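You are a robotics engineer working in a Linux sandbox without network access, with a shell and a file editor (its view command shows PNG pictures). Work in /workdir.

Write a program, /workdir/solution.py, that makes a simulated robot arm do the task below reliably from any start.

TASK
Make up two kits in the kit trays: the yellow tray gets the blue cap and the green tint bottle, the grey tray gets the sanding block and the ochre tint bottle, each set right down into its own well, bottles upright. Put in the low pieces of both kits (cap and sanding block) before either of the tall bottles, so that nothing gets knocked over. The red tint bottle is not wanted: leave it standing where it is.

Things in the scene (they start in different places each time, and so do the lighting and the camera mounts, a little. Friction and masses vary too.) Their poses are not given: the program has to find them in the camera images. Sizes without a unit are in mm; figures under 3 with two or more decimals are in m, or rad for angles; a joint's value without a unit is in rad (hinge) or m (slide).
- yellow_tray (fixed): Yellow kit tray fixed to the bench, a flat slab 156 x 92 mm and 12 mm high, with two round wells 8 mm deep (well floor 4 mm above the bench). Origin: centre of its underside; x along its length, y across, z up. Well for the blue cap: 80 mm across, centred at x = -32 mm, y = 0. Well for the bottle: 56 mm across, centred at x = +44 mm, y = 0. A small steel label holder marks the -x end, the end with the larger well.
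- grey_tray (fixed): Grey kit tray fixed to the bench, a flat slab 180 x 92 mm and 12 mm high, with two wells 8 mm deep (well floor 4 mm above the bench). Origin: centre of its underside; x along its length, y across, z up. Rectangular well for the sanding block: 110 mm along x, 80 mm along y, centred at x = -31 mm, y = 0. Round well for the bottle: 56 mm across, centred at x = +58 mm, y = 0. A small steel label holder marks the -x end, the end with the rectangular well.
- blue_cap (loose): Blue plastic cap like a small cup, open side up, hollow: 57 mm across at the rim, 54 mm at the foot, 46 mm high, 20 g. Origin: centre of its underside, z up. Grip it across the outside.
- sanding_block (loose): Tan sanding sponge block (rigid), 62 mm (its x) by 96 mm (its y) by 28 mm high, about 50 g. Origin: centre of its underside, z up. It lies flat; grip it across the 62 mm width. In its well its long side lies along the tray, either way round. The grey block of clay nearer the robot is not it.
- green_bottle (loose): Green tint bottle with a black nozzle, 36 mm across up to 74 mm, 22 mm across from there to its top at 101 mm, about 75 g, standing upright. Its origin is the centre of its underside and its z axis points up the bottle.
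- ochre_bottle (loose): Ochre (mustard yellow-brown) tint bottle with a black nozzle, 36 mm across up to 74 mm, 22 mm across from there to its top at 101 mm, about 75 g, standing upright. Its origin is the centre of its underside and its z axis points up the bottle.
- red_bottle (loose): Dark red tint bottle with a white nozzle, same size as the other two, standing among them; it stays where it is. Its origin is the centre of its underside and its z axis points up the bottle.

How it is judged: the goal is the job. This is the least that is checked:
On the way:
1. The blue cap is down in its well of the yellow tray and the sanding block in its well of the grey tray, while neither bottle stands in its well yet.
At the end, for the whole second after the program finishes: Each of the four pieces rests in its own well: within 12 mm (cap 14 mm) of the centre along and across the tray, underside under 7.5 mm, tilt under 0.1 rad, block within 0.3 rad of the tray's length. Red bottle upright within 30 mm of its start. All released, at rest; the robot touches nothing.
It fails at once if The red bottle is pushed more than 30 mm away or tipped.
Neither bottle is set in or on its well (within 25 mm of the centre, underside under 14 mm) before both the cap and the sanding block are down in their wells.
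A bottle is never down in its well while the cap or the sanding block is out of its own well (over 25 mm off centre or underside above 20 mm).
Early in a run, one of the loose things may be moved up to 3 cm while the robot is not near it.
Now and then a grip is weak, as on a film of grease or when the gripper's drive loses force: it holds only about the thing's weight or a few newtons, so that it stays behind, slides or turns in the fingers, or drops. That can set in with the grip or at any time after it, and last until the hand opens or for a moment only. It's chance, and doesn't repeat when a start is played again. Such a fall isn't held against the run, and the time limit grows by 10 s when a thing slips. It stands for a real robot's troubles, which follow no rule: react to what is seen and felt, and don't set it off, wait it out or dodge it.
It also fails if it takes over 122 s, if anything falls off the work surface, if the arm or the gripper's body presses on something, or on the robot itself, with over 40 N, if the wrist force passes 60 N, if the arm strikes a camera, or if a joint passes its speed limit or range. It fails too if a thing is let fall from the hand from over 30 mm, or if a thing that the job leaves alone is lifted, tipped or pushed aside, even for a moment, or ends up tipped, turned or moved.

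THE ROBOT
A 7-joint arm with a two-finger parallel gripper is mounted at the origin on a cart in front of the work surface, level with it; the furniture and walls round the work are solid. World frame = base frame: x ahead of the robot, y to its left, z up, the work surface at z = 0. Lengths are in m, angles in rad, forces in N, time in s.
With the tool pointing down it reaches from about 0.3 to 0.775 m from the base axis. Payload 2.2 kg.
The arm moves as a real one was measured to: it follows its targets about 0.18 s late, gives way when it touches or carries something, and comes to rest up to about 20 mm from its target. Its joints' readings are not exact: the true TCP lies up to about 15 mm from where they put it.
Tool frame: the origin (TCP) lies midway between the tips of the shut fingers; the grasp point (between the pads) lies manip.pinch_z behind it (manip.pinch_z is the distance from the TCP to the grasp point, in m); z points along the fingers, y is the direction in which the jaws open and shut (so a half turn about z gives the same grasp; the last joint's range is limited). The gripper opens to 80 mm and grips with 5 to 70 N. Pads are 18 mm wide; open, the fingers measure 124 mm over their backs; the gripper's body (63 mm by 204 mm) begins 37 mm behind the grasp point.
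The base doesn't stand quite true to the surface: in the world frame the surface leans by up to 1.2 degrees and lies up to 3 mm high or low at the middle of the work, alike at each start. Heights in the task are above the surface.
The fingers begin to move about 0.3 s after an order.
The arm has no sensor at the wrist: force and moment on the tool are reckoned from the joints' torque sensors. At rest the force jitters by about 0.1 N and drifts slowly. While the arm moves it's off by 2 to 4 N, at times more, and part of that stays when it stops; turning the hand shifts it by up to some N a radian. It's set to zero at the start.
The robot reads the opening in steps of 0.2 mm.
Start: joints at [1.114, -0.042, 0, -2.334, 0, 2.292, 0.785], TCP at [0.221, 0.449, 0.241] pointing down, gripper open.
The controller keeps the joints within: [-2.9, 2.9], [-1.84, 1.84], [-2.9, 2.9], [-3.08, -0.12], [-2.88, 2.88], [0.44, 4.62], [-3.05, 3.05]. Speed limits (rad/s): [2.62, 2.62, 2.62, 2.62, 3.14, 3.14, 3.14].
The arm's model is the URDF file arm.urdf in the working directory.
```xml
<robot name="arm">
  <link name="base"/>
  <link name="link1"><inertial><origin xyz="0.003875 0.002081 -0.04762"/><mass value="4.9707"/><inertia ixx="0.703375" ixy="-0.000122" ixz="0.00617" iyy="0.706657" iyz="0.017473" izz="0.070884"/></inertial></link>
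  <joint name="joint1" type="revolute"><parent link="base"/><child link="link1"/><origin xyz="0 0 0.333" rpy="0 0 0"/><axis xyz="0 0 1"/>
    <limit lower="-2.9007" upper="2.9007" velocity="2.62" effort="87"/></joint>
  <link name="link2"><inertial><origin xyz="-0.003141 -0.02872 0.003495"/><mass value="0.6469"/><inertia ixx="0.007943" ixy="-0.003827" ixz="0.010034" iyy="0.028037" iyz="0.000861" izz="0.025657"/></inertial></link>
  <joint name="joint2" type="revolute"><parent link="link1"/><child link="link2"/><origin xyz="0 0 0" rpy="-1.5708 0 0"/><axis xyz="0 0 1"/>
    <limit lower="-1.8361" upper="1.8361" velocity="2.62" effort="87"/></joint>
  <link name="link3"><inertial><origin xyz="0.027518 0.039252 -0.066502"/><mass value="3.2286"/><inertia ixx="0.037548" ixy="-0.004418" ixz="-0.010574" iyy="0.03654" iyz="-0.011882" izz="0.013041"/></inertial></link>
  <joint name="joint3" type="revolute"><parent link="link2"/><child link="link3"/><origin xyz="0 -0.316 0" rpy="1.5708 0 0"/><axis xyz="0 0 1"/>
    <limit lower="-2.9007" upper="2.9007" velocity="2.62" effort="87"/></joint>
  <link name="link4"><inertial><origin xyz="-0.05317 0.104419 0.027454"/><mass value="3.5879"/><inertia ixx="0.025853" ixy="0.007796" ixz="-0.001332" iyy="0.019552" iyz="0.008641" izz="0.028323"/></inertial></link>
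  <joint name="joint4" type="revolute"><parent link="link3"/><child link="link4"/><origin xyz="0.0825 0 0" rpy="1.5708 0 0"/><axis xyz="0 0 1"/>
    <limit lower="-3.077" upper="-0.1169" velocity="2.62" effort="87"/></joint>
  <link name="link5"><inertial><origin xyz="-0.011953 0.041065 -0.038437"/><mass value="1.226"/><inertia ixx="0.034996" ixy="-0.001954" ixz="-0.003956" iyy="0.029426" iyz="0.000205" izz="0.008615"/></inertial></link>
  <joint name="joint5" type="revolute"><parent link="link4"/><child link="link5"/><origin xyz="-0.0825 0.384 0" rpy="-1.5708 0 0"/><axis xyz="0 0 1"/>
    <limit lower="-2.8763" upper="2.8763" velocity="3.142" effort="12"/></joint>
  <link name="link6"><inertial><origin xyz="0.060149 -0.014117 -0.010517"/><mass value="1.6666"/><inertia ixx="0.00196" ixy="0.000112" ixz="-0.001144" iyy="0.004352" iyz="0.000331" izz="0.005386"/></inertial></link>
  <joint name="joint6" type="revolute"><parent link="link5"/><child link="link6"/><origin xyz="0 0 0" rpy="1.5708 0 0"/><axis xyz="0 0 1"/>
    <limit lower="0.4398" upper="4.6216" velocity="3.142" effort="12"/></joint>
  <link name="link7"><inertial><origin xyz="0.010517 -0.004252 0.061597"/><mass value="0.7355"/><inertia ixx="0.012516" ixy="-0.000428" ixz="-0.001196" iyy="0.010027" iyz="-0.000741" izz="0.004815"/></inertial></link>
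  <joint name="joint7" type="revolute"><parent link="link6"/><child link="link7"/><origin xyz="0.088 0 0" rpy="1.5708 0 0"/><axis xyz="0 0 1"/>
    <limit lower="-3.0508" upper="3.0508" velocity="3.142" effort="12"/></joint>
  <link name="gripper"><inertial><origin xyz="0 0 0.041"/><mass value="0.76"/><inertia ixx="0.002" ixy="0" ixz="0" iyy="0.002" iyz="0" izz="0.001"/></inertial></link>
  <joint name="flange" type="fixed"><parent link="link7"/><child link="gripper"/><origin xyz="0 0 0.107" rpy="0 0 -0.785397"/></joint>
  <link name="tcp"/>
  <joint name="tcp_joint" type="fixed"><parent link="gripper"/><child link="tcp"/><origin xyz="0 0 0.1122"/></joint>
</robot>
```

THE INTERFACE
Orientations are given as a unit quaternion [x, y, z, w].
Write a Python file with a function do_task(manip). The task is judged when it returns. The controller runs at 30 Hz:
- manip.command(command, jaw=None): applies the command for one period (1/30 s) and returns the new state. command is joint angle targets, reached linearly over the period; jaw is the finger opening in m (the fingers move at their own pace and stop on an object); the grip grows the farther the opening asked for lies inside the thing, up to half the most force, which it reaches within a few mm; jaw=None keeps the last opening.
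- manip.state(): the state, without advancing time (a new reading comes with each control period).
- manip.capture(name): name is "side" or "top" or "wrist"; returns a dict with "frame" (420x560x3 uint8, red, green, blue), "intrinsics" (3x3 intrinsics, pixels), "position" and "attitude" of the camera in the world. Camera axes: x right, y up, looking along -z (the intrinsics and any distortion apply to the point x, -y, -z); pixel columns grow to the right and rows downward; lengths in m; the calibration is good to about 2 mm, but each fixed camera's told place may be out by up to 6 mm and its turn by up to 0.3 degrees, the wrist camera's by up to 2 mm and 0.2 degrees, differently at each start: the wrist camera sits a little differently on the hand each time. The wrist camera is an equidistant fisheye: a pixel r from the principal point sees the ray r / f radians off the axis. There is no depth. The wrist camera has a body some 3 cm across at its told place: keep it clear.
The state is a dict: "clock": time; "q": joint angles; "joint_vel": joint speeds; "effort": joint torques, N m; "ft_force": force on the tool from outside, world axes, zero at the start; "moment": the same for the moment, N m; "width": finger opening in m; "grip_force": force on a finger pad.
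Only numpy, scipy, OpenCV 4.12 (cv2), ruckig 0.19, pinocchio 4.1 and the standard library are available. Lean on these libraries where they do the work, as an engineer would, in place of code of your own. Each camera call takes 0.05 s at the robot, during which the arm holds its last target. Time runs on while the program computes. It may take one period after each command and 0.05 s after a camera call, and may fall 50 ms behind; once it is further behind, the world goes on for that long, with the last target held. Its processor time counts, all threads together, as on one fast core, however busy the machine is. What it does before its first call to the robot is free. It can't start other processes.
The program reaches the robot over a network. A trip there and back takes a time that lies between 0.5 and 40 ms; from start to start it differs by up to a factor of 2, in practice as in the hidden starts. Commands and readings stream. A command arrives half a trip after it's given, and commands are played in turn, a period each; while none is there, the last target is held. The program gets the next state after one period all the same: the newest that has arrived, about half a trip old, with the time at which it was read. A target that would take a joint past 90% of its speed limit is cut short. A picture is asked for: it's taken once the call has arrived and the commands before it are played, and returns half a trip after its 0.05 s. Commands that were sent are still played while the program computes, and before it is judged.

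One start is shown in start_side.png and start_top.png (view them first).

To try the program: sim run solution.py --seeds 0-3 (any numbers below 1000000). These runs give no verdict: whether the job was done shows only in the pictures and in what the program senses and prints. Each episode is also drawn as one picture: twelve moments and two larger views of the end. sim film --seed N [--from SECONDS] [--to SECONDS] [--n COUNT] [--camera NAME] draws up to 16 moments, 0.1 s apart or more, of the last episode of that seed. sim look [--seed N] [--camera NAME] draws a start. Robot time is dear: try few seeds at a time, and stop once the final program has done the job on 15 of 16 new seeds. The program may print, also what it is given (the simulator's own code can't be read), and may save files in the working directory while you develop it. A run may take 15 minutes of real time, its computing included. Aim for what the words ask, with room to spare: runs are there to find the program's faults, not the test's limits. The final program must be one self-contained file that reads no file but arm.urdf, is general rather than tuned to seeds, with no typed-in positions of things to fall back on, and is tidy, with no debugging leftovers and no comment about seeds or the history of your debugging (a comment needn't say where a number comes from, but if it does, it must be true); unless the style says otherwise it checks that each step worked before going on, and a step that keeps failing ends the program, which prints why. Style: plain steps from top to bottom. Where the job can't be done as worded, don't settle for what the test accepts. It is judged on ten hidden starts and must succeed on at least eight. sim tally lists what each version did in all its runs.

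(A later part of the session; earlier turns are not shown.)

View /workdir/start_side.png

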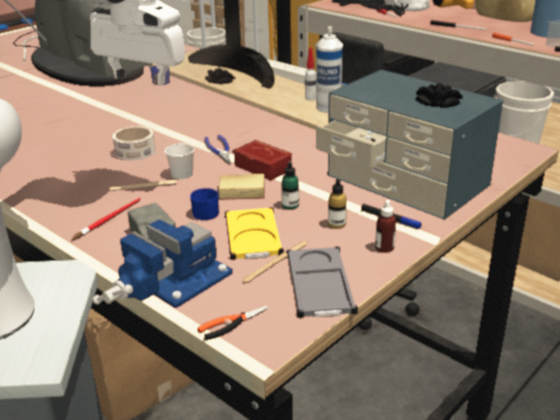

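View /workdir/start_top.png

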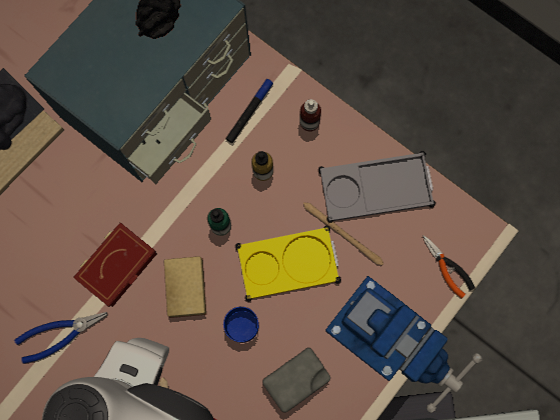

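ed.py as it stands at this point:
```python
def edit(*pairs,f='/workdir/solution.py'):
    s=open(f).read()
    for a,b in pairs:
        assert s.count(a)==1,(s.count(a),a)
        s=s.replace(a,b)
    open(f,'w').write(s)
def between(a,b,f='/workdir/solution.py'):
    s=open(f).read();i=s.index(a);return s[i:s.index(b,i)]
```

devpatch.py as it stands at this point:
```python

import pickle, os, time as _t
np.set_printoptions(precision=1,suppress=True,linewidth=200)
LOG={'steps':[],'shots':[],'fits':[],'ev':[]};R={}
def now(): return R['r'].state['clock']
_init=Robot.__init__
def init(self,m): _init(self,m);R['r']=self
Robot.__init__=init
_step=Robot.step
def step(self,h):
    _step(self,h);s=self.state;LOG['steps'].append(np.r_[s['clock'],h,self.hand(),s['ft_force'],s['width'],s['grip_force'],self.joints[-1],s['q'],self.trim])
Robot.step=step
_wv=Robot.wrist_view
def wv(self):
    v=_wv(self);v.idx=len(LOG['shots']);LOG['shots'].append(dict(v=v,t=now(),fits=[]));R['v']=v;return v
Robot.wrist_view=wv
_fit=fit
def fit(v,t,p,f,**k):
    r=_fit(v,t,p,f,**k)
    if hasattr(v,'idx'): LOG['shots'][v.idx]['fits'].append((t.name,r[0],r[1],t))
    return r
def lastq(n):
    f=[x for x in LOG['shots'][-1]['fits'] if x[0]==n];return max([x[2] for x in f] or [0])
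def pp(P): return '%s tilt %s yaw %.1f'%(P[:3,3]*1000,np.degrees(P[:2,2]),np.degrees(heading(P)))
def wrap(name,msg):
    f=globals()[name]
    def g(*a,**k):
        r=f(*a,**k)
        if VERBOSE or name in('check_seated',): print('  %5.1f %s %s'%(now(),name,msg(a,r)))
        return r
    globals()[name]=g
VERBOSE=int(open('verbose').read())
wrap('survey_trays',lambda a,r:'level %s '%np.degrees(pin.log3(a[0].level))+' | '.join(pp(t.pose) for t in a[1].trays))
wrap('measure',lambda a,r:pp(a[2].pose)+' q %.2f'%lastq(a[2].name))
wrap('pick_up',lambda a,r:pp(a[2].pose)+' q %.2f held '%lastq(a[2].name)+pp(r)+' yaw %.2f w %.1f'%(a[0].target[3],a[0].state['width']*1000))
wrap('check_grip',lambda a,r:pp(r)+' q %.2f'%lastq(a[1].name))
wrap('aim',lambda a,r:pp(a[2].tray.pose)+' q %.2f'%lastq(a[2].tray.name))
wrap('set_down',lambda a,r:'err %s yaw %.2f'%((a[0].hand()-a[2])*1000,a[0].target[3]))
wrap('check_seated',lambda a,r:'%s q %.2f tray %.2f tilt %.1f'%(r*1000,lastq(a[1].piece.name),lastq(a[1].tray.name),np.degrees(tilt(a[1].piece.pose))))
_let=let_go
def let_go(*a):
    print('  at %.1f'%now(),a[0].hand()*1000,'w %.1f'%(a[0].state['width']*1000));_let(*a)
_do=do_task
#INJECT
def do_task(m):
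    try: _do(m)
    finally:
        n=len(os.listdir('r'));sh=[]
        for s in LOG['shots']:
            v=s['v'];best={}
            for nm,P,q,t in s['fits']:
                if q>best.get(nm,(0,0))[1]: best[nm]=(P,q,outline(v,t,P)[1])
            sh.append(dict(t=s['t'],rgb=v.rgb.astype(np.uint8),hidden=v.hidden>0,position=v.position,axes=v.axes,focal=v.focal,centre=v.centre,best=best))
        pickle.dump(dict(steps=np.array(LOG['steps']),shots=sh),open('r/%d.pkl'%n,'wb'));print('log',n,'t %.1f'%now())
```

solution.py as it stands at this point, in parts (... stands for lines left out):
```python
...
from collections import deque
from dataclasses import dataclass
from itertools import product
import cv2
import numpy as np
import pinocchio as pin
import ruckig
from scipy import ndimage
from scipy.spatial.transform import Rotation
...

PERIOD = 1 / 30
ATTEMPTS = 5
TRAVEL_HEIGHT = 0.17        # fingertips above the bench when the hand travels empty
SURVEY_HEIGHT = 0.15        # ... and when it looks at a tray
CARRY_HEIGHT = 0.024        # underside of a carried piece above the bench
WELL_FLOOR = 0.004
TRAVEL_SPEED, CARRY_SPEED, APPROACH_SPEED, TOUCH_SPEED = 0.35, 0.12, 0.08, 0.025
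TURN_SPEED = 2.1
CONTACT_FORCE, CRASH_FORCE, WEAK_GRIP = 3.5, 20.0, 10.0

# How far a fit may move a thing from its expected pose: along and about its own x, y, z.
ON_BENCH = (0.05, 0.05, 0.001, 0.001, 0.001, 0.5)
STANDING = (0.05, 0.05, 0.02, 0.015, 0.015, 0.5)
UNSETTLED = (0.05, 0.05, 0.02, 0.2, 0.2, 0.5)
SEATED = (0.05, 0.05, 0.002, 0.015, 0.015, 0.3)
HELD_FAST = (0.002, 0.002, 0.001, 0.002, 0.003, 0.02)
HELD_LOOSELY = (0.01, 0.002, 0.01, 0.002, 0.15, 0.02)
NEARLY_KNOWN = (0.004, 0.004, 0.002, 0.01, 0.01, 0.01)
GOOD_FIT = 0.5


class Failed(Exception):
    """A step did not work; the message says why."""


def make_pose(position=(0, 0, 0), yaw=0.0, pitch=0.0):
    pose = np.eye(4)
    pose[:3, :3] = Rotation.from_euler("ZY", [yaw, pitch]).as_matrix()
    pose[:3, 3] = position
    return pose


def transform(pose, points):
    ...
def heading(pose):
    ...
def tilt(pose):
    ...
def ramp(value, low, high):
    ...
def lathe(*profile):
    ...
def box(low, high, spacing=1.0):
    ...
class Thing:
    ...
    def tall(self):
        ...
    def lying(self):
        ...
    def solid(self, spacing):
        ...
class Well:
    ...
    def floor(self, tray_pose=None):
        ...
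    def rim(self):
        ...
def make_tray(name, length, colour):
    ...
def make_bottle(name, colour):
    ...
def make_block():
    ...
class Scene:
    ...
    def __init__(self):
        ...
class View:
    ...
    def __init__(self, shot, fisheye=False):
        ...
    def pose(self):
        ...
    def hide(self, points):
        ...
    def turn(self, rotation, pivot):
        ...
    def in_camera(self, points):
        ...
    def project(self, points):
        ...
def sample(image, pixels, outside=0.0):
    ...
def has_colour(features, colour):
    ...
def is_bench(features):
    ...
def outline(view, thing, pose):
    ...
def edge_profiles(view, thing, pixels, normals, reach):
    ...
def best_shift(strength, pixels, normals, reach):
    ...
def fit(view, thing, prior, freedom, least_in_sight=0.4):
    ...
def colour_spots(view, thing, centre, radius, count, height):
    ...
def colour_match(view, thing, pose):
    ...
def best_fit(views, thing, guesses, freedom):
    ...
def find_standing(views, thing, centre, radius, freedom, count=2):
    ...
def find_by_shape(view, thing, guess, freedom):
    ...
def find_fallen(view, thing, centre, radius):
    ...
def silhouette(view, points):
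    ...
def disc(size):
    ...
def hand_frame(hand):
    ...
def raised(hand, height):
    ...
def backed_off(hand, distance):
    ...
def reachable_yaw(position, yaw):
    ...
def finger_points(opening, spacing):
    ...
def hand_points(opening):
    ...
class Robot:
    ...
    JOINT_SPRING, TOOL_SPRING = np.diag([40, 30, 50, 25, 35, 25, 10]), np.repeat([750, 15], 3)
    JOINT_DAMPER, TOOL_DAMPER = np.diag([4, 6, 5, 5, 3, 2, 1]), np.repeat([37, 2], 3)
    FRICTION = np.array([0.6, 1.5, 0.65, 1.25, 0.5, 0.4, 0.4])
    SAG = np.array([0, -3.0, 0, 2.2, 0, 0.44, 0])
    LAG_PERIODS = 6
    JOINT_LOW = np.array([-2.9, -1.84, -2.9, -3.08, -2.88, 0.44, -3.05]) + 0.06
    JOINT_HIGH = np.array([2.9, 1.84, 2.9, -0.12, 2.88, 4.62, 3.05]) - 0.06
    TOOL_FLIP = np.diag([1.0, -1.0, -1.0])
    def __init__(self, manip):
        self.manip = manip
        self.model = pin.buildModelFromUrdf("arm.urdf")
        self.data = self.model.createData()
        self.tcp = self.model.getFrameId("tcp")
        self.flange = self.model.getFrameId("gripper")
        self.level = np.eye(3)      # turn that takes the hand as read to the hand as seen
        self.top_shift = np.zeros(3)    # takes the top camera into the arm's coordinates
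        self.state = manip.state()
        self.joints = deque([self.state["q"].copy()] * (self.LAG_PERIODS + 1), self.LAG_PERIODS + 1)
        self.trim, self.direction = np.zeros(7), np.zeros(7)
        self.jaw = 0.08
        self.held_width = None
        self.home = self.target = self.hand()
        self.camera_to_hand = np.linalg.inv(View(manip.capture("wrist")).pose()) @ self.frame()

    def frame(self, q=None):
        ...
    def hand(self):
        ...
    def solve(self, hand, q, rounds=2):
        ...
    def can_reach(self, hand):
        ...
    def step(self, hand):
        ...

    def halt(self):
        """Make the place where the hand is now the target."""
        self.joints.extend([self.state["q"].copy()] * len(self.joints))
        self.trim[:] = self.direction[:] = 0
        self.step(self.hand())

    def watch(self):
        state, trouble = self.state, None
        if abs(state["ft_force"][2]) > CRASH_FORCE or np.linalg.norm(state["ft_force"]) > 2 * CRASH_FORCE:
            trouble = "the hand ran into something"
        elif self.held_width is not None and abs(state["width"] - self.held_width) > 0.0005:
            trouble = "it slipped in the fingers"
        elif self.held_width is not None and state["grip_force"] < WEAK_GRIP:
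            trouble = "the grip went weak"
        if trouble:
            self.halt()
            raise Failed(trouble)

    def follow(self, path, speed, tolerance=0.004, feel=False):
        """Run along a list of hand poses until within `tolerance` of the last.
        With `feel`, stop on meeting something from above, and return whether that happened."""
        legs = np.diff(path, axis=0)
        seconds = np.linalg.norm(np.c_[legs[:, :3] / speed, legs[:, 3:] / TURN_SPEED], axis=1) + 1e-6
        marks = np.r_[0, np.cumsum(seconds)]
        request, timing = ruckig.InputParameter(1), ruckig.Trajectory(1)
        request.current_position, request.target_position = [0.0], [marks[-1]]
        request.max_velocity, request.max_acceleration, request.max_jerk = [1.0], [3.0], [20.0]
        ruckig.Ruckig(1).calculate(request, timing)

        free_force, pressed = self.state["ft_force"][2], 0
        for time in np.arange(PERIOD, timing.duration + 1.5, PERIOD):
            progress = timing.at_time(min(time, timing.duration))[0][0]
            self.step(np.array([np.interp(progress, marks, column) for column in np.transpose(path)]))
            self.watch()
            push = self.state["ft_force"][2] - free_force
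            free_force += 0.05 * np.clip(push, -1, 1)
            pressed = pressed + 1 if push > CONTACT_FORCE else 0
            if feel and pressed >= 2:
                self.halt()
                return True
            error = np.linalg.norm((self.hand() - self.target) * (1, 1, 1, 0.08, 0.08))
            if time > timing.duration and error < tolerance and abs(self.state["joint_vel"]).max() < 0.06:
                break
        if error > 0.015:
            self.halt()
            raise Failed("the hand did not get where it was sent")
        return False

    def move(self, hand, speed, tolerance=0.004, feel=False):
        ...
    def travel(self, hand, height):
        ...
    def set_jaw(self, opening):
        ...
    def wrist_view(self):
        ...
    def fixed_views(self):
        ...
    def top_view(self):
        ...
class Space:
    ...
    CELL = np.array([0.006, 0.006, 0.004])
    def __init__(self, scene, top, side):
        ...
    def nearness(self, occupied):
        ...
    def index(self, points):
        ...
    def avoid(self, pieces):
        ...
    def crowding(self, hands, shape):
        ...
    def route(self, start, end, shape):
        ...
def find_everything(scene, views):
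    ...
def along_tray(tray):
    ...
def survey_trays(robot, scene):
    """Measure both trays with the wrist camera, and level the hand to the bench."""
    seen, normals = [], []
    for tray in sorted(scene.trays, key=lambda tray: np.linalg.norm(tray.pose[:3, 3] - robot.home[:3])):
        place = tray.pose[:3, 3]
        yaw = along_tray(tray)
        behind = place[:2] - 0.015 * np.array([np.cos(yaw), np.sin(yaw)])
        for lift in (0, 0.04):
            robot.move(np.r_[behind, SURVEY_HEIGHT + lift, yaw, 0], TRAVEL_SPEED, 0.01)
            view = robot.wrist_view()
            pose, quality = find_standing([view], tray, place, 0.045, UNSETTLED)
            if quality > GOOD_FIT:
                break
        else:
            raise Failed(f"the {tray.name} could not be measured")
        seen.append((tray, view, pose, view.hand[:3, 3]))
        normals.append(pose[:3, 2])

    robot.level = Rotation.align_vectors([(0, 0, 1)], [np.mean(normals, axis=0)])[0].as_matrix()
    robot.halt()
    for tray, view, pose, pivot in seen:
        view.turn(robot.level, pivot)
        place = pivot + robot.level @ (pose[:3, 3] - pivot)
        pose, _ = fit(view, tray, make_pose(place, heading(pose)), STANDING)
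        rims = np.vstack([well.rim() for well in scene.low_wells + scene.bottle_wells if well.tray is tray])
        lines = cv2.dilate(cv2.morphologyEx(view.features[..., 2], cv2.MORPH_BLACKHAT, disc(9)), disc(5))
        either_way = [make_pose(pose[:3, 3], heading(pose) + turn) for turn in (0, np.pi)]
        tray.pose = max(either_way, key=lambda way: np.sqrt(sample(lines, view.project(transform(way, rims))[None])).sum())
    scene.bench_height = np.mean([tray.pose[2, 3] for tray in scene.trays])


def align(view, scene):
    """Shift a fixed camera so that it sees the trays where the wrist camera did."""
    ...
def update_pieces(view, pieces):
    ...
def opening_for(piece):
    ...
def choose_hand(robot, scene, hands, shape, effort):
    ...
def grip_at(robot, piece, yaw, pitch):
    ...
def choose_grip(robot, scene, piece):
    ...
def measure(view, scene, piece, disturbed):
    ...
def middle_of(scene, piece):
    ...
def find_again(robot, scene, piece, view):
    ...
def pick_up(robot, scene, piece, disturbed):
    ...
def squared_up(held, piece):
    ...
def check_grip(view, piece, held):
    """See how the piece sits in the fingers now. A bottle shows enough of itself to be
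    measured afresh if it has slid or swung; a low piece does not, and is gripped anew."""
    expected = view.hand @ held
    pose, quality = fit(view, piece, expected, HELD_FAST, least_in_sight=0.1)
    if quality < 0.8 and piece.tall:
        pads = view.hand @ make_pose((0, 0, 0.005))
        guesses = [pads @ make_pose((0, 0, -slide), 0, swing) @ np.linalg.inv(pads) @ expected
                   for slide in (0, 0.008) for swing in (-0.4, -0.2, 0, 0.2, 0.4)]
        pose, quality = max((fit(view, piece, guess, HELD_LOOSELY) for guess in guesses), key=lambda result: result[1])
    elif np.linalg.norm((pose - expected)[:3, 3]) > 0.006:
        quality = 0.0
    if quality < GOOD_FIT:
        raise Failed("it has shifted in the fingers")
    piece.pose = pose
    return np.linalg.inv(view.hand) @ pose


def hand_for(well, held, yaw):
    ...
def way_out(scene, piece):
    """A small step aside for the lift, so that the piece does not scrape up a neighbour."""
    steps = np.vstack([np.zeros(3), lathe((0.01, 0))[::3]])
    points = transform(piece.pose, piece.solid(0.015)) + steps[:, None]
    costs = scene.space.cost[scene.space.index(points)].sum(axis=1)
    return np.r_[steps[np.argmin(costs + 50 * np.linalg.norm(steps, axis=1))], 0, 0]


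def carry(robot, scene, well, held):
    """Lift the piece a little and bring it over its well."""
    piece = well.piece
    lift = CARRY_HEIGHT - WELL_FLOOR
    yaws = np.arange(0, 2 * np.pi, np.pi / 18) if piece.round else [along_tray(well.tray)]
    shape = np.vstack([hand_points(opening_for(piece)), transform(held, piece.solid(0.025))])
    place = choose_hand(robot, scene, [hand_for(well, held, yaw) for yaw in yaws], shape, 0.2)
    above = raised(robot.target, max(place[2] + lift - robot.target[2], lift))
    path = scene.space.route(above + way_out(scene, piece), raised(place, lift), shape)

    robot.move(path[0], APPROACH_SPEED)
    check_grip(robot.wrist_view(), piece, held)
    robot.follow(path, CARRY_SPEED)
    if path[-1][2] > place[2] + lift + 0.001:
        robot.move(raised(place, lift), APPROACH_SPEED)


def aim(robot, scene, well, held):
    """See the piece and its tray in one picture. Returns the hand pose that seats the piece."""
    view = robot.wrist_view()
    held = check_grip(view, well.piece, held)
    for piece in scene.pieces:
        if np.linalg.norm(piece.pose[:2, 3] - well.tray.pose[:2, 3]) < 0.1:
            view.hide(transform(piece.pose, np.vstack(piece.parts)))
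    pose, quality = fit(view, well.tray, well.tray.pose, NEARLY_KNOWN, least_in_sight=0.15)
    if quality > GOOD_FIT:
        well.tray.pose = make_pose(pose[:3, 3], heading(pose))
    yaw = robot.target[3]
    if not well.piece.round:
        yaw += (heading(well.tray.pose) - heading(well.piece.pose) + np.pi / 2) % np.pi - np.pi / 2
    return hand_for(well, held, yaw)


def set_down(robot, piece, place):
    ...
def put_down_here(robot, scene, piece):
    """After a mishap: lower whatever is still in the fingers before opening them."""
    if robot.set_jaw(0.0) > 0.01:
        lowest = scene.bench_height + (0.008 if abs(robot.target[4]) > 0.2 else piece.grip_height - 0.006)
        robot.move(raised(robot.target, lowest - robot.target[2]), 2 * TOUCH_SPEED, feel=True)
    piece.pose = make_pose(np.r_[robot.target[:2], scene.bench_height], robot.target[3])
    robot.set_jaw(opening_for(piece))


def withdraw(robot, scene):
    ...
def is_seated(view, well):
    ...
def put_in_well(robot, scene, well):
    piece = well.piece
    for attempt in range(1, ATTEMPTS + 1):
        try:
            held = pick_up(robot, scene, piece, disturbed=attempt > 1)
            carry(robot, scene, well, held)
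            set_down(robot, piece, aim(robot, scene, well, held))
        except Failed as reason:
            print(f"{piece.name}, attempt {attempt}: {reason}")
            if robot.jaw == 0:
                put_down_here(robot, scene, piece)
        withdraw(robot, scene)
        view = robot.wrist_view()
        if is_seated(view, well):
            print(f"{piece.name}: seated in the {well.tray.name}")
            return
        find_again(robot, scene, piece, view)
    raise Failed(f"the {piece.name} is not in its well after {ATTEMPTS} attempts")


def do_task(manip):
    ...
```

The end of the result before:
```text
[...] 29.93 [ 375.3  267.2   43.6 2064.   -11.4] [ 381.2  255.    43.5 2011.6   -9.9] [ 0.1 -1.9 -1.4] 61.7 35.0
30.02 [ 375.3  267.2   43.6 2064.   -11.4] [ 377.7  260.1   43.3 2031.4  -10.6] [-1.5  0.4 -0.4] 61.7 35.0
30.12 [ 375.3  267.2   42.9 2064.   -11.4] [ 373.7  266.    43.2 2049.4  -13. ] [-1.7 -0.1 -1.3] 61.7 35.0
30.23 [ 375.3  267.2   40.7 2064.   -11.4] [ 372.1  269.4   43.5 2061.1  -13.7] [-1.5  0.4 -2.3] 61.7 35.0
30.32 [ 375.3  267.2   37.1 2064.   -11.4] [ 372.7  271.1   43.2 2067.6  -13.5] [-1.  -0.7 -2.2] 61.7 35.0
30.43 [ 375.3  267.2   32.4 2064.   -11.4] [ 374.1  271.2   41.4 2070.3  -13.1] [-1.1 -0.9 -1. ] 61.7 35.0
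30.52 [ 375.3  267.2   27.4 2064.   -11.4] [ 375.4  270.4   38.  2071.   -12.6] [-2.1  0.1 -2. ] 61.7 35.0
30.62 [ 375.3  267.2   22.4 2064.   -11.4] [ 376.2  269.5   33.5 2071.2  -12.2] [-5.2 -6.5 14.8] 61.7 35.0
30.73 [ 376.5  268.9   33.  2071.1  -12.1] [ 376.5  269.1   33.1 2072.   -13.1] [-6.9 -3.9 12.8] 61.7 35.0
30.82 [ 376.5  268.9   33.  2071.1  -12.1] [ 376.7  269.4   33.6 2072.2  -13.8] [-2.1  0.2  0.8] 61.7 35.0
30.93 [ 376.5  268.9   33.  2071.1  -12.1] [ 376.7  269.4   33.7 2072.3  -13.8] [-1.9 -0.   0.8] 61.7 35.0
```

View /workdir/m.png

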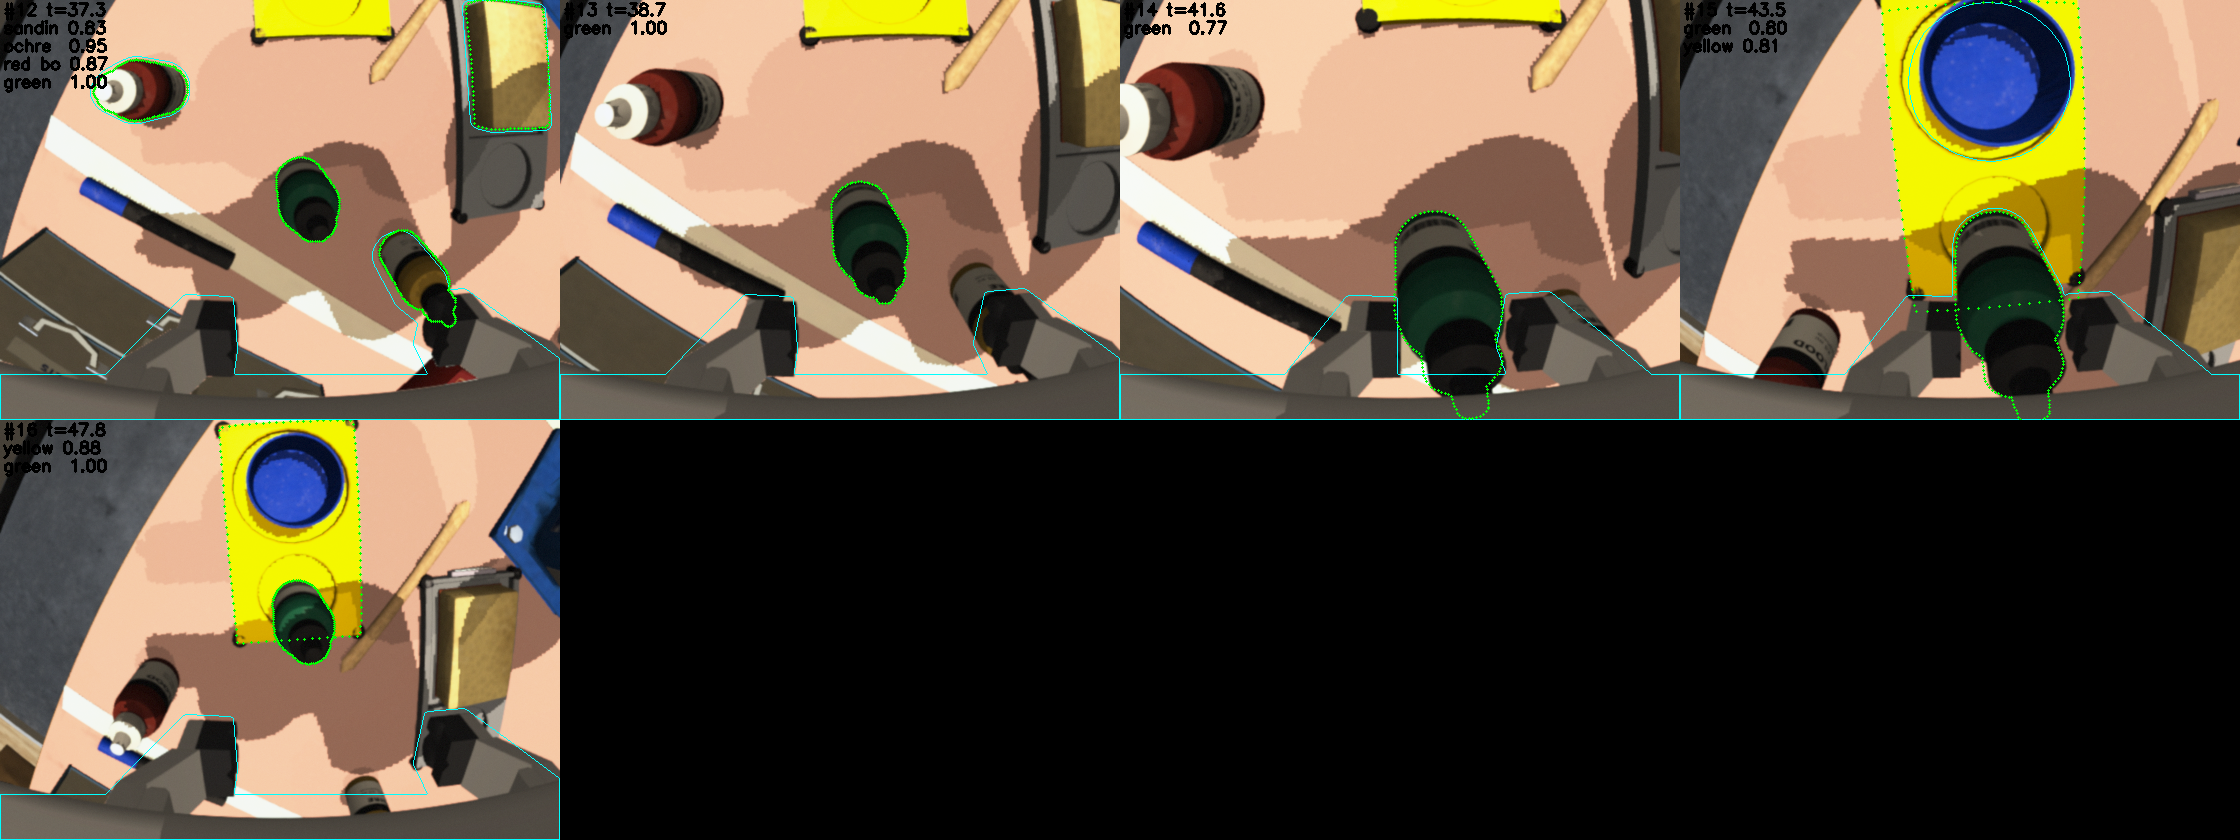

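```bash
cd /workdir; python3 - <<'E'
from ed import *
edit(('''def make_pose(''','''class Slipped(Failed):
    """The grip weakened or the piece moved in the fingers."""


def make_pose('''),
(between("    def watch(","    def follow"),'''    def watch(self):
        """Stop at once on a lasting large force or on any change in the grip."""
        force = self.state["ft_force"]
        self.strained = self.strained + 1 if np.linalg.norm(force * (0.5, 0.5, 1)) > CRASH_FORCE else 0
        if self.strained >= 2:
            self.halt()
            raise Failed("the hand ran into something")
        if self.held_width is not None:
            weak = self.state["grip_force"] < WEAK_GRIP
            if weak or abs(self.state["width"] - self.held_width) > 0.0005:
                self.halt()
                raise Slipped("the grip went weak" if weak else "it slipped in the fingers")

'''),
("        self.held_width = None\n        self.home","        self.held_width = None      # opening to watch while a piece is carried\n        self.strained = 0\n        self.home"),
("0.35, 0.12, 0.08, 0.025","0.35, 0.12, 0.08, 0.02"),
("CRASH_FORCE, WEAK_GRIP = 3.5, 20.0","CRASH_FORCE, WEAK_GRIP = 3.5, 22.0"),
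("2 * TOUCH_SPEED, feel","1.5 * TOUCH_SPEED, feel"),
("for slide in (0, 0.008) for","for slide in (0, 0.008, 0.016, 0.024) for"),
("raised(robot.target, max(place[2] + lift - robot.target[2], lift))","raised(robot.target, max(place[2] + lift - robot.target[2], 0))"),
("def carry(robot, scene, well, held):","def lift_and_move(robot, scene, well, held):"),
("def aim(",'''def carry(robot, scene, well, held):
    """Bring the piece over its well. After a slip, go on only if the grip feels firm and
    the piece can be seen in it. Returns its pose in the hand's frame."""
    for _ in range(3):
        try:
            lift_and_move(robot, scene, well, held)
            return held
        except Slipped as slip:
            width = robot.set_jaw(0.0)
            if width < 0.015 or robot.state["grip_force"] < WEAK_GRIP:
                raise
            held = check_grip(robot.wrist_view(), well.piece, held)
            robot.held_width = width
            print(f"{well.piece.name}: {slip}, but it is still held")
    raise Failed("it keeps slipping")


def aim('''),
("            carry(robot, scene, well, held)\n            set_down","            held = carry(robot, scene, well, held)\n            set_down"),
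('''    if quality > GOOD_FIT:
        well.tray.pose = make_pose(pose[:3, 3], heading(pose))
''','''    shift = (np.linalg.inv(well.tray.pose) @ pose)[:3, 3] * (0, 1, 1)     # its ends are seldom in sight from here
    if quality > 0.7 and np.linalg.norm(shift) < 0.007:
        well.tray.pose = well.tray.pose @ make_pose(shift)
'''),
(between("        tray.pose = max(either_way","    scene.bench_height ="),'''        pose = max(either_way, key=lambda way: np.sqrt(sample(lines, view.project(transform(way, rims))[None])).sum())
        end = -tray.size[0] / 2
        view.hide(transform(pose, box((end - 0.005, -0.026, 0), (end, 0.026, 0.012))))     # the label holder
        pose, _ = fit(view, tray, pose, STANDING)
        tray.pose = make_pose(pose[:3, 3], heading(pose))
'''))
E
cat > inject.py <<'E'

_lam=lift_and_move
DONE=set();rng=np.random.default_rng()
def lift_and_move(robot,scene,well,held):
    p=well.piece
    if p.name in DONE or not WANT(p): return _lam(robot,scene,well,held)
    DONE.add(p.name)
    f=robot.follow
    def cut(path,speed,*a,**k):
        if len(path)<10: return f(path,speed,*a,**k)
        del robot.follow
        ACT(robot,path,p)
    robot.follow=cut
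    _lam(robot,scene,well,held)
def topple(robot,path,p):
    robot.follow(path[:rng.integers(7,13)],CARRY_SPEED);h=robot.target+(0,0,-.018 if p.tall else 0,0,rng.choice([-1,1])*.55 if p.tall else -1.1);robot.move(h,.05);robot.set_jaw(.08);robot.move(backed_off(h,.05),.08);robot.move(raised(robot.target*(1,1,1,1,0),.04),.1);robot.jaw=0.0
    print('toppled at',now());raise Slipped('test topple')
def drop(robot,path,p):
    n=[0];st=robot.step;k=rng.integers(12,40)
    def step(h):
        n[0]+=1
        if n[0]==k: robot.jaw=p.size[1]+.002
        if n[0]==k+6: robot.jaw=0.0;del robot.step
        st(h)
    robot.step=step;robot.follow(path,CARRY_SPEED)
E
cat > goi.sh <<'E'
cat solution.py devpatch.py inject.py > dev.py; echo "$2" >> dev.py; sim run dev.py --seeds $1
E
sed -i "s/n=len(os.listdir('r'));/n=os.getpid()%1000*1000+int(_t.time()*1000)%1000;/" devpatch.py
echo 1 > verbose; sh goi.sh 9-11 "WANT=lambda p:p.name[0]=='g';ACT=topple"
```

```text
seed 9: stopped at 53.79 s: the program stopped with an error, or used up its computing time (53.79 s, 1.54 s of it while the program computed)
  peaks (forces smoothed over 0.04 s; joint_speed as a share of its limit): {'wrist_N': 6.98, 'joint_speed': 0.63}
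  printed:
    Traceback (most recent call last):
      File "/workdir/dev.py", line 1069, in do_task
        try: _do(m)
             ~~~^^^
      File "/workdir/dev.py", line 1018, in do_task
        put_in_well(robot, scene, well)
        ~~~~~~~~~~~^^^^^^^^^^^^^^^^^^^^
      File "/workdir/dev.py", line 998, in put_in_well
        find_again(robot, scene, piece, view)
        ~~~~~~~~~~^^^^^^^^^^^^^^^^^^^^^^^^^^^
      File "/workdir/dev.py", line 808, in find_again
        measure(view, scene, piece, disturbed=True)
        ~~~~~~~^^^^^^^^^^^^^^^^^^^^^^^^^^^^^^^^^^^^
      File "/workdir/dev.py", line 1049, in g
        r=f(*a,**k)
      File "/workdir/dev.py", line 793, in measure
        by_shape = find_by_shape(view, piece, piece.pose, UNSETTLED if disturbed else STANDING)
      File "/workdir/dev.py", line 376, in find_by_shape
        return max((fit(view, thing, guess, freedom, 0.6) for guess in guesses), key=lambda result: result[1])
      File "/workdir/dev.py", line 376, in <genexpr>
        return max((fit(view, thing, guess, freedom, 0.6) for guess in guesses), key=lambda result: result[1])
                    ~~~^^^^^^^^^^^^^^^^^^^^^^^^^^^^^^^^^^
    TypeError: fit() takes 4 positional arguments but 5 were given
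        4.5 survey_trays level [0. 2. 0.] [549.7  45.7   3. ] tilt [0. 0.] yaw 92.0 | [430.6 204.7   1.8] tilt [0. 0.] yaw 96.6
        7.8 measure [330.4 306.9   1.2] tilt [ 0.1 -0.3] yaw 2.8 q 1.00
       11.6 pick_up [331.4 307.3  -0.1] tilt [ 0.1 -0.6] yaw 0.8 q 1.00 held [  0.3   0.  -16.6] tilt [-0.7  0. ] yaw -0.0 yaw 1.57 w 55.2
       12.6 check_grip [  0.1  -1.6 -15.9] tilt [-0.7 -0. ] yaw -0.0 q 0.98
       16.4 check_grip [  0.1  -1.6 -16. ] tilt [-0.7 -0. ] yaw -0.0 q 0.98
       16.4 aim [551.2  45.7   2.5] tilt [0. 0.] yaw 92.0 q 1.00
       19.3 set_down err [ 0.2  0.5  0.5  3.4 -0.4] yaw 1.57
       20.8 is_seated True [-1.6  0.4 -0.3] q 1.00 tray 0.98 tilt 0.1
    blue cap: seated in the yellow tray
       23.4 measure [398.9 418.1   3. ] tilt [ 0.1 -0.1] yaw 175.1 q 0.99
       26.9 pick_up [400.  418.6   2.6] tilt [ 0.  -0.1] yaw 175.3 q 0.99 held [  0.6   0.  -13.7] tilt [-0.1  0. ] yaw -0.0 yaw 3.06 w 61.7
       27.8 check_grip [  0.3  -1.7 -13. ] tilt [-0.1  0. ] yaw -0.3 q 0.90
       31.0 check_grip [  0.1  -1.9 -13.2] tilt [-0.1 -0. ] yaw -0.1 q 0.87
       31.0 aim [431.7 204.8   1.6] tilt [0. 0.] yaw 96.6 q 1.00
       33.5 set_down err [ 0.3  0.2  0.1  1.  -0.4] yaw 1.69
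       34.8 is_seated True [-1.4 -0.2 -0.3] q 0.99 tray 0.90 tilt 0.1
    sanding block: seated in the grey tray
       37.7 measure [600.2 237.4   5.6] tilt [-0.1 -0. ] yaw -2.8 q 0.70
       41.1 pick_up [600.8 238.6   5.2] tilt [-0.2 -0.1] yaw -3.9 q 0.71 held [  0.2   0.  -63.5] tilt [0.1 0. ] yaw -0.0 yaw -1.75 w 35.0
       41.9 check_grip [ -1.2  -1.7 -63.5] tilt [ 0.6 -0. ] yaw 0.0 q 0.79
    toppled at 50.6917
    green bottle, attempt 1: test topple
      at 50.9 [  586.9   214.1   155.  -1741.6     1.7] w 79.9
       53.7 is_seated False [123.6 -42.9  -4.1] q 0.00 tray 0.00 tilt 0.0
    log 159281 t 53.7
seed 10: ran (70.61 s, 3.92 s of it while the program computed)
  peaks (forces smoothed over 0.04 s; joint_speed as a share of its limit): {'wrist_N': 10.46, 'joint_speed': 0.63}
  printed:
        4.5 survey_trays level [0.  0.4 0. ] [435.3 208.    1.5] tilt [0. 0.] yaw 92.9 | [558.   54.3   2. ] tilt [0. 0.] yaw 88.0
        7.8 measure [426.5 386.5   0.2] tilt [-0.1 -0.1] yaw 170.9 q 0.97
       11.3 pick_up [423.6 387.2   1.1] tilt [-0.7  0.1] yaw 171.2 q 0.99 held [ -0.1   0.  -13.7] tilt [0.8 0. ] yaw -0.0 yaw 2.99 w 61.9
       12.2 check_grip [  0.6   0.1 -13.7] tilt [ 0.8 -0. ] yaw -0.0 q 0.92
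       17.2 check_grip [  0.3   0.2 -13.7] tilt [ 0.8 -0. ] yaw -0.0 q 0.95
       17.2 aim [556.8  54.3   1.2] tilt [0. 0.] yaw 88.0 q 0.97
       19.9 set_down err [ 0.  -0.1  0.3  0.  -0.4] yaw 1.53
       21.4 is_seated True [-2.4 -0.  -0.8] q 1.00 tray 0.84 tilt 0.0
    sanding block: seated in the grey tray
       23.7 measure [334.9 306.   -1.3] tilt [-0.7 -0.4] yaw 4.0 q 1.00
       28.0 pick_up [333.2 307.   -1.6] tilt [-1.1 -0.6] yaw 6.5 q 1.00 held [ -0.2   0.  -16.7] tilt [-1.1  0. ] yaw -0.0 yaw 1.05 w 54.7
       29.0 check_grip [ -0.5   0.  -16.3] tilt [-1.1 -0. ] yaw -0.0 q 0.90
       31.0 check_grip [ -0.5   0.1 -16.3] tilt [-1.1 -0. ] yaw -0.0 q 0.93
       31.0 aim [433.5 207.9  -0.7] tilt [0. 0.] yaw 92.9 q 1.00
       33.8 set_down err [ 0.1 -0.   0.5  0.3  0. ] yaw 1.05
       35.4 is_seated True [-1.3  0.1 -1.1] q 0.99 tray 0.97 tilt 0.8
    blue cap: seated in the yellow tray
       38.0 measure [591.  248.8   4.4] tilt [-1.3 -0.5] yaw 3.4 q 0.95
       41.2 pick_up [590.7 249.4   4.8] tilt [-1.8 -0.8] yaw 4.2 q 0.97 held [ -0.8   0.  -63.6] tilt [1.1 0. ] yaw -0.0 yaw -1.75 w 35.0
       42.0 check_grip [ -1.1   1.5 -61.5] tilt [ 2.7 -0. ] yaw 0.0 q 0.81
       44.1 check_grip [ -1.3   1.2 -62.1] tilt [ 2.3 -0. ] yaw 0.0 q 0.78
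       44.1 aim [559.7  54.2   2.1] tilt [0. 0.] yaw 88.0 q 0.94
       47.0 set_down err [-0.5  0.1  2.8  0.6 -1.5] yaw -1.92
       48.5 is_seated True [-3.9 -0.2  0.1] q 0.95 tray 0.84 tilt 1.3
    ochre bottle: seated in the grey tray
       50.1 measure [688.6 144.9   5.7] tilt [-1.5 -0. ] yaw -1.4 q 0.99
       53.6 pick_up [688.3 146.1   5.7] tilt [-1.9 -0.2] yaw -5.3 q 0.99 held [ -1.3   0.  -63.4] tilt [0.8 0. ] yaw -0.0 yaw -1.92 w 35.3
       54.3 check_grip [ -1.8   1.7 -60.9] tilt [ 3. -0.] yaw 0.0 q 0.81
    toppled at 63.5083
    green bottle, attempt 1: test topple
      at 63.7 [  606.1   206.5   151.5 -1802.8     1.2] w 79.9
       66.6 is_seated False [ -49.4 -169.7   -1.1] q 0.00 tray 0.90 tilt 0.0
       66.6 measure [597.3 172.   24.5] tilt [ 6.  56.9] yaw -96.0 q 0.99
    green bottle, attempt 2: it is out of reach
       67.1 is_seated False [ -83.5 -158.    21.7] q 0.19 tray 0.88 tilt 93.7
       67.1 measure [597.4 172.   24.5] tilt [ 6.  56.9] yaw -96.0 q 0.99
    green bottle, attempt 3: it is out of reach
       67.7 is_seated False [ -83.5 -158.1   21.8] q 0.23 tray 0.86 tilt 93.8
       67.7 measure [597.4 172.   24.6] tilt [ 6.  56.9] yaw -96.0 q 0.99
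    green bottle, attempt 4: it is out of reach
       68.3 is_seated False [ -83.5 -158.1   22. ] q 0.18 tray 0.87 tilt 93.8
       68.3 measure [597.4 171.9  24.6] tilt [ 6.  56.9] yaw -96.0 q 0.99
    green bottle, attempt 5: it is out of reach
       68.8 is_seated False [ -83.7 -158.1   22.1] q 0.18 tray 0.85 tilt 93.8
       68.8 measure [597.4 172.   24.6] tilt [ 6.  56.9] yaw -96.0 q 0.99
    Stopped: the green bottle is not in its well after 5 attempts.
    log 160707 t 68.8
seed 11: stopped at 67.70 s: the program stopped with an error, or used up its computing time (67.7 s, 1.76 s of it while the program computed)
  peaks (forces smoothed over 0.04 s; joint_speed as a share of its limit): {'wrist_N': 11.7, 'joint_speed': 0.8}
  printed:
    Traceback (most recent call last):
      File "/workdir/dev.py", line 1069, in do_task
        try: _do(m)
             ~~~^^^
      File "/workdir/dev.py", line 1018, in do_task
        put_in_well(robot, scene, well)
        ~~~~~~~~~~~^^^^^^^^^^^^^^^^^^^^
      File "/workdir/dev.py", line 998, in put_in_well
        find_again(robot, scene, piece, view)
        ~~~~~~~~~~^^^^^^^^^^^^^^^^^^^^^^^^^^^
      File "/workdir/dev.py", line 808, in find_again
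        measure(view, scene, piece, disturbed=True)
        ~~~~~~~^^^^^^^^^^^^^^^^^^^^^^^^^^^^^^^^^^^^
      File "/workdir/dev.py", line 1049, in g
        r=f(*a,**k)
      File "/workdir/dev.py", line 793, in measure
        by_shape = find_by_shape(view, piece, piece.pose, UNSETTLED if disturbed else STANDING)
      File "/workdir/dev.py", line 376, in find_by_shape
        return max((fit(view, thing, guess, freedom, 0.6) for guess in guesses), key=lambda result: result[1])
      File "/workdir/dev.py", line 376, in <genexpr>
        return max((fit(view, thing, guess, freedom, 0.6) for guess in guesses), key=lambda result: result[1])
                    ~~~^^^^^^^^^^^^^^^^^^^^^^^^^^^^^^^^^^
    TypeError: fit() takes 4 positional arguments but 5 were given
        4.5 survey_trays level [0.2 1.5 0. ] [431.9 217.8   1.9] tilt [0. 0.] yaw 85.1 | [549.4  53.3   2.3] tilt [0. 0.] yaw 83.8
        7.7 measure [330.3 295.   -2.1] tilt [ 0.  -0.1] yaw 4.8 q 0.99
       11.3 pick_up [331.2 295.7  -1.2] tilt [-0.  -0.2] yaw 5.1 q 0.99 held [ -0.5   0.  -13.6] tilt [-0.1  0. ] yaw -0.0 yaw 0.09 w 61.9
       12.3 check_grip [ -0.3  -1.5 -13.3] tilt [-0.1 -0. ] yaw 0.1 q 0.88
       13.8 check_grip [ -0.2  -1.3 -16.4] tilt [-0.1 -0. ] yaw -0.1 q 0.89
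    sanding block: the grip went weak, but it is still held
       14.3 check_grip [ -0.3  -1.5 -17.3] tilt [-0.1 -0. ] yaw 0.0 q 0.93
       17.7 check_grip [ -0.3  -1.6 -17.6] tilt [-0.1 -0. ] yaw 0.0 q 0.92
       17.7 aim [549.8  53.2   1.4] tilt [0. 0.] yaw 83.8 q 1.00
       20.3 set_down err [ 0.3  0.   0.4 -0.   0.3] yaw 1.46
       21.9 is_seated True [-2.9 -0.3 -1.3] q 1.00 tray 0.90 tilt 0.1
    sanding block: seated in the grey tray
       24.1 measure [432.8 363.1   0.9] tilt [-0.4 -0.5] yaw -0.8 q 1.00
       27.7 pick_up [432.7 363.6   0.9] tilt [-0.5 -0.7] yaw 0.0 q 1.00 held [ -0.4   0.  -16.8] tilt [-0.5  0. ] yaw -0.0 yaw 1.92 w 55.2
       28.6 check_grip [ -0.5  -1.5 -16.2] tilt [-0.5 -0. ] yaw 0.0 q 0.94
       31.4 check_grip [ -0.6  -1.5 -16.1] tilt [-0.5 -0. ] yaw 0.0 q 0.95
       31.4 aim [431.6 217.8   0.7] tilt [0. 0.] yaw 85.1 q 0.98
       34.1 set_down err [ 0.2  0.1 -0.7  1.3 -0.4] yaw 1.22
       35.6 is_seated True [-0.3 -0.2 -1.5] q 1.00 tray 0.98 tilt 0.5
    blue cap: seated in the yellow tray
       37.6 measure [604.8 233.1   4.1] tilt [-0.5  0.6] yaw -1.8 q 0.99
       40.9 pick_up [605.  234.1   4.8] tilt [-0.9  0.8] yaw -0.9 q 0.99 held [ -0.5   0.  -63.4] tilt [0.9 0. ] yaw -0.0 yaw 1.57 w 35.0
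       41.7 check_grip [  0.   -1.5 -63.1] tilt [0.9 0. ] yaw -0.0 q 0.84
       42.9 check_grip [  0.9  -1.1 -65.7] tilt [0.9 0. ] yaw -0.0 q 0.80
    ochre bottle: the grip went weak, but it is still held
       43.4 check_grip [  0.5  -1.1 -67.3] tilt [0.9 0. ] yaw -0.1 q 0.88
       44.8 check_grip [ -0.1  -1.4 -69.9] tilt [0.6 0. ] yaw -0.1 q 0.86
       44.8 aim [550.8  53.1   2.3] tilt [0. 0.] yaw 83.8 q 0.88
       47.6 set_down err [ 0.4  0.5  0.3 -0.8 -0.1] yaw 1.92
       49.0 is_seated True [-2.9 -0.  -0.5] q 0.97 tray 0.86 tilt 0.7
    ochre bottle: seated in the grey tray
       51.5 measure [527.6 316.8   2.3] tilt [-0.5 -0.6] yaw -0.1 q 1.00
       54.9 pick_up [527.9 317.2   3.2] tilt [-0.7 -1. ] yaw -0.5 q 1.00 held [ -0.9   0.  -63.6] tilt [1.2 0. ] yaw -0.0 yaw 4.19 w 35.0
       55.7 check_grip [ -1.4  -1.1 -63.4] tilt [ 1.2 -0. ] yaw 0.0 q 0.88
    toppled at 64.5333
    green bottle, attempt 1: test topple
      at 64.7 [ 464.7  262.   150.9 4261.2   -2. ] w 79.9
       67.6 is_seated False [  1.2 -30.4  -4.1] q 0.40 tray 1.00 tilt 0.0
    log 161964 t 67.6
seed 9 drawn, picture: /workdir/pics/film_20_9.png
seed 10 drawn, picture: /workdir/pics/film_20_10.png
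seed 11 drawn, picture: /workdir/pics/film_20_11.png
3 run
```

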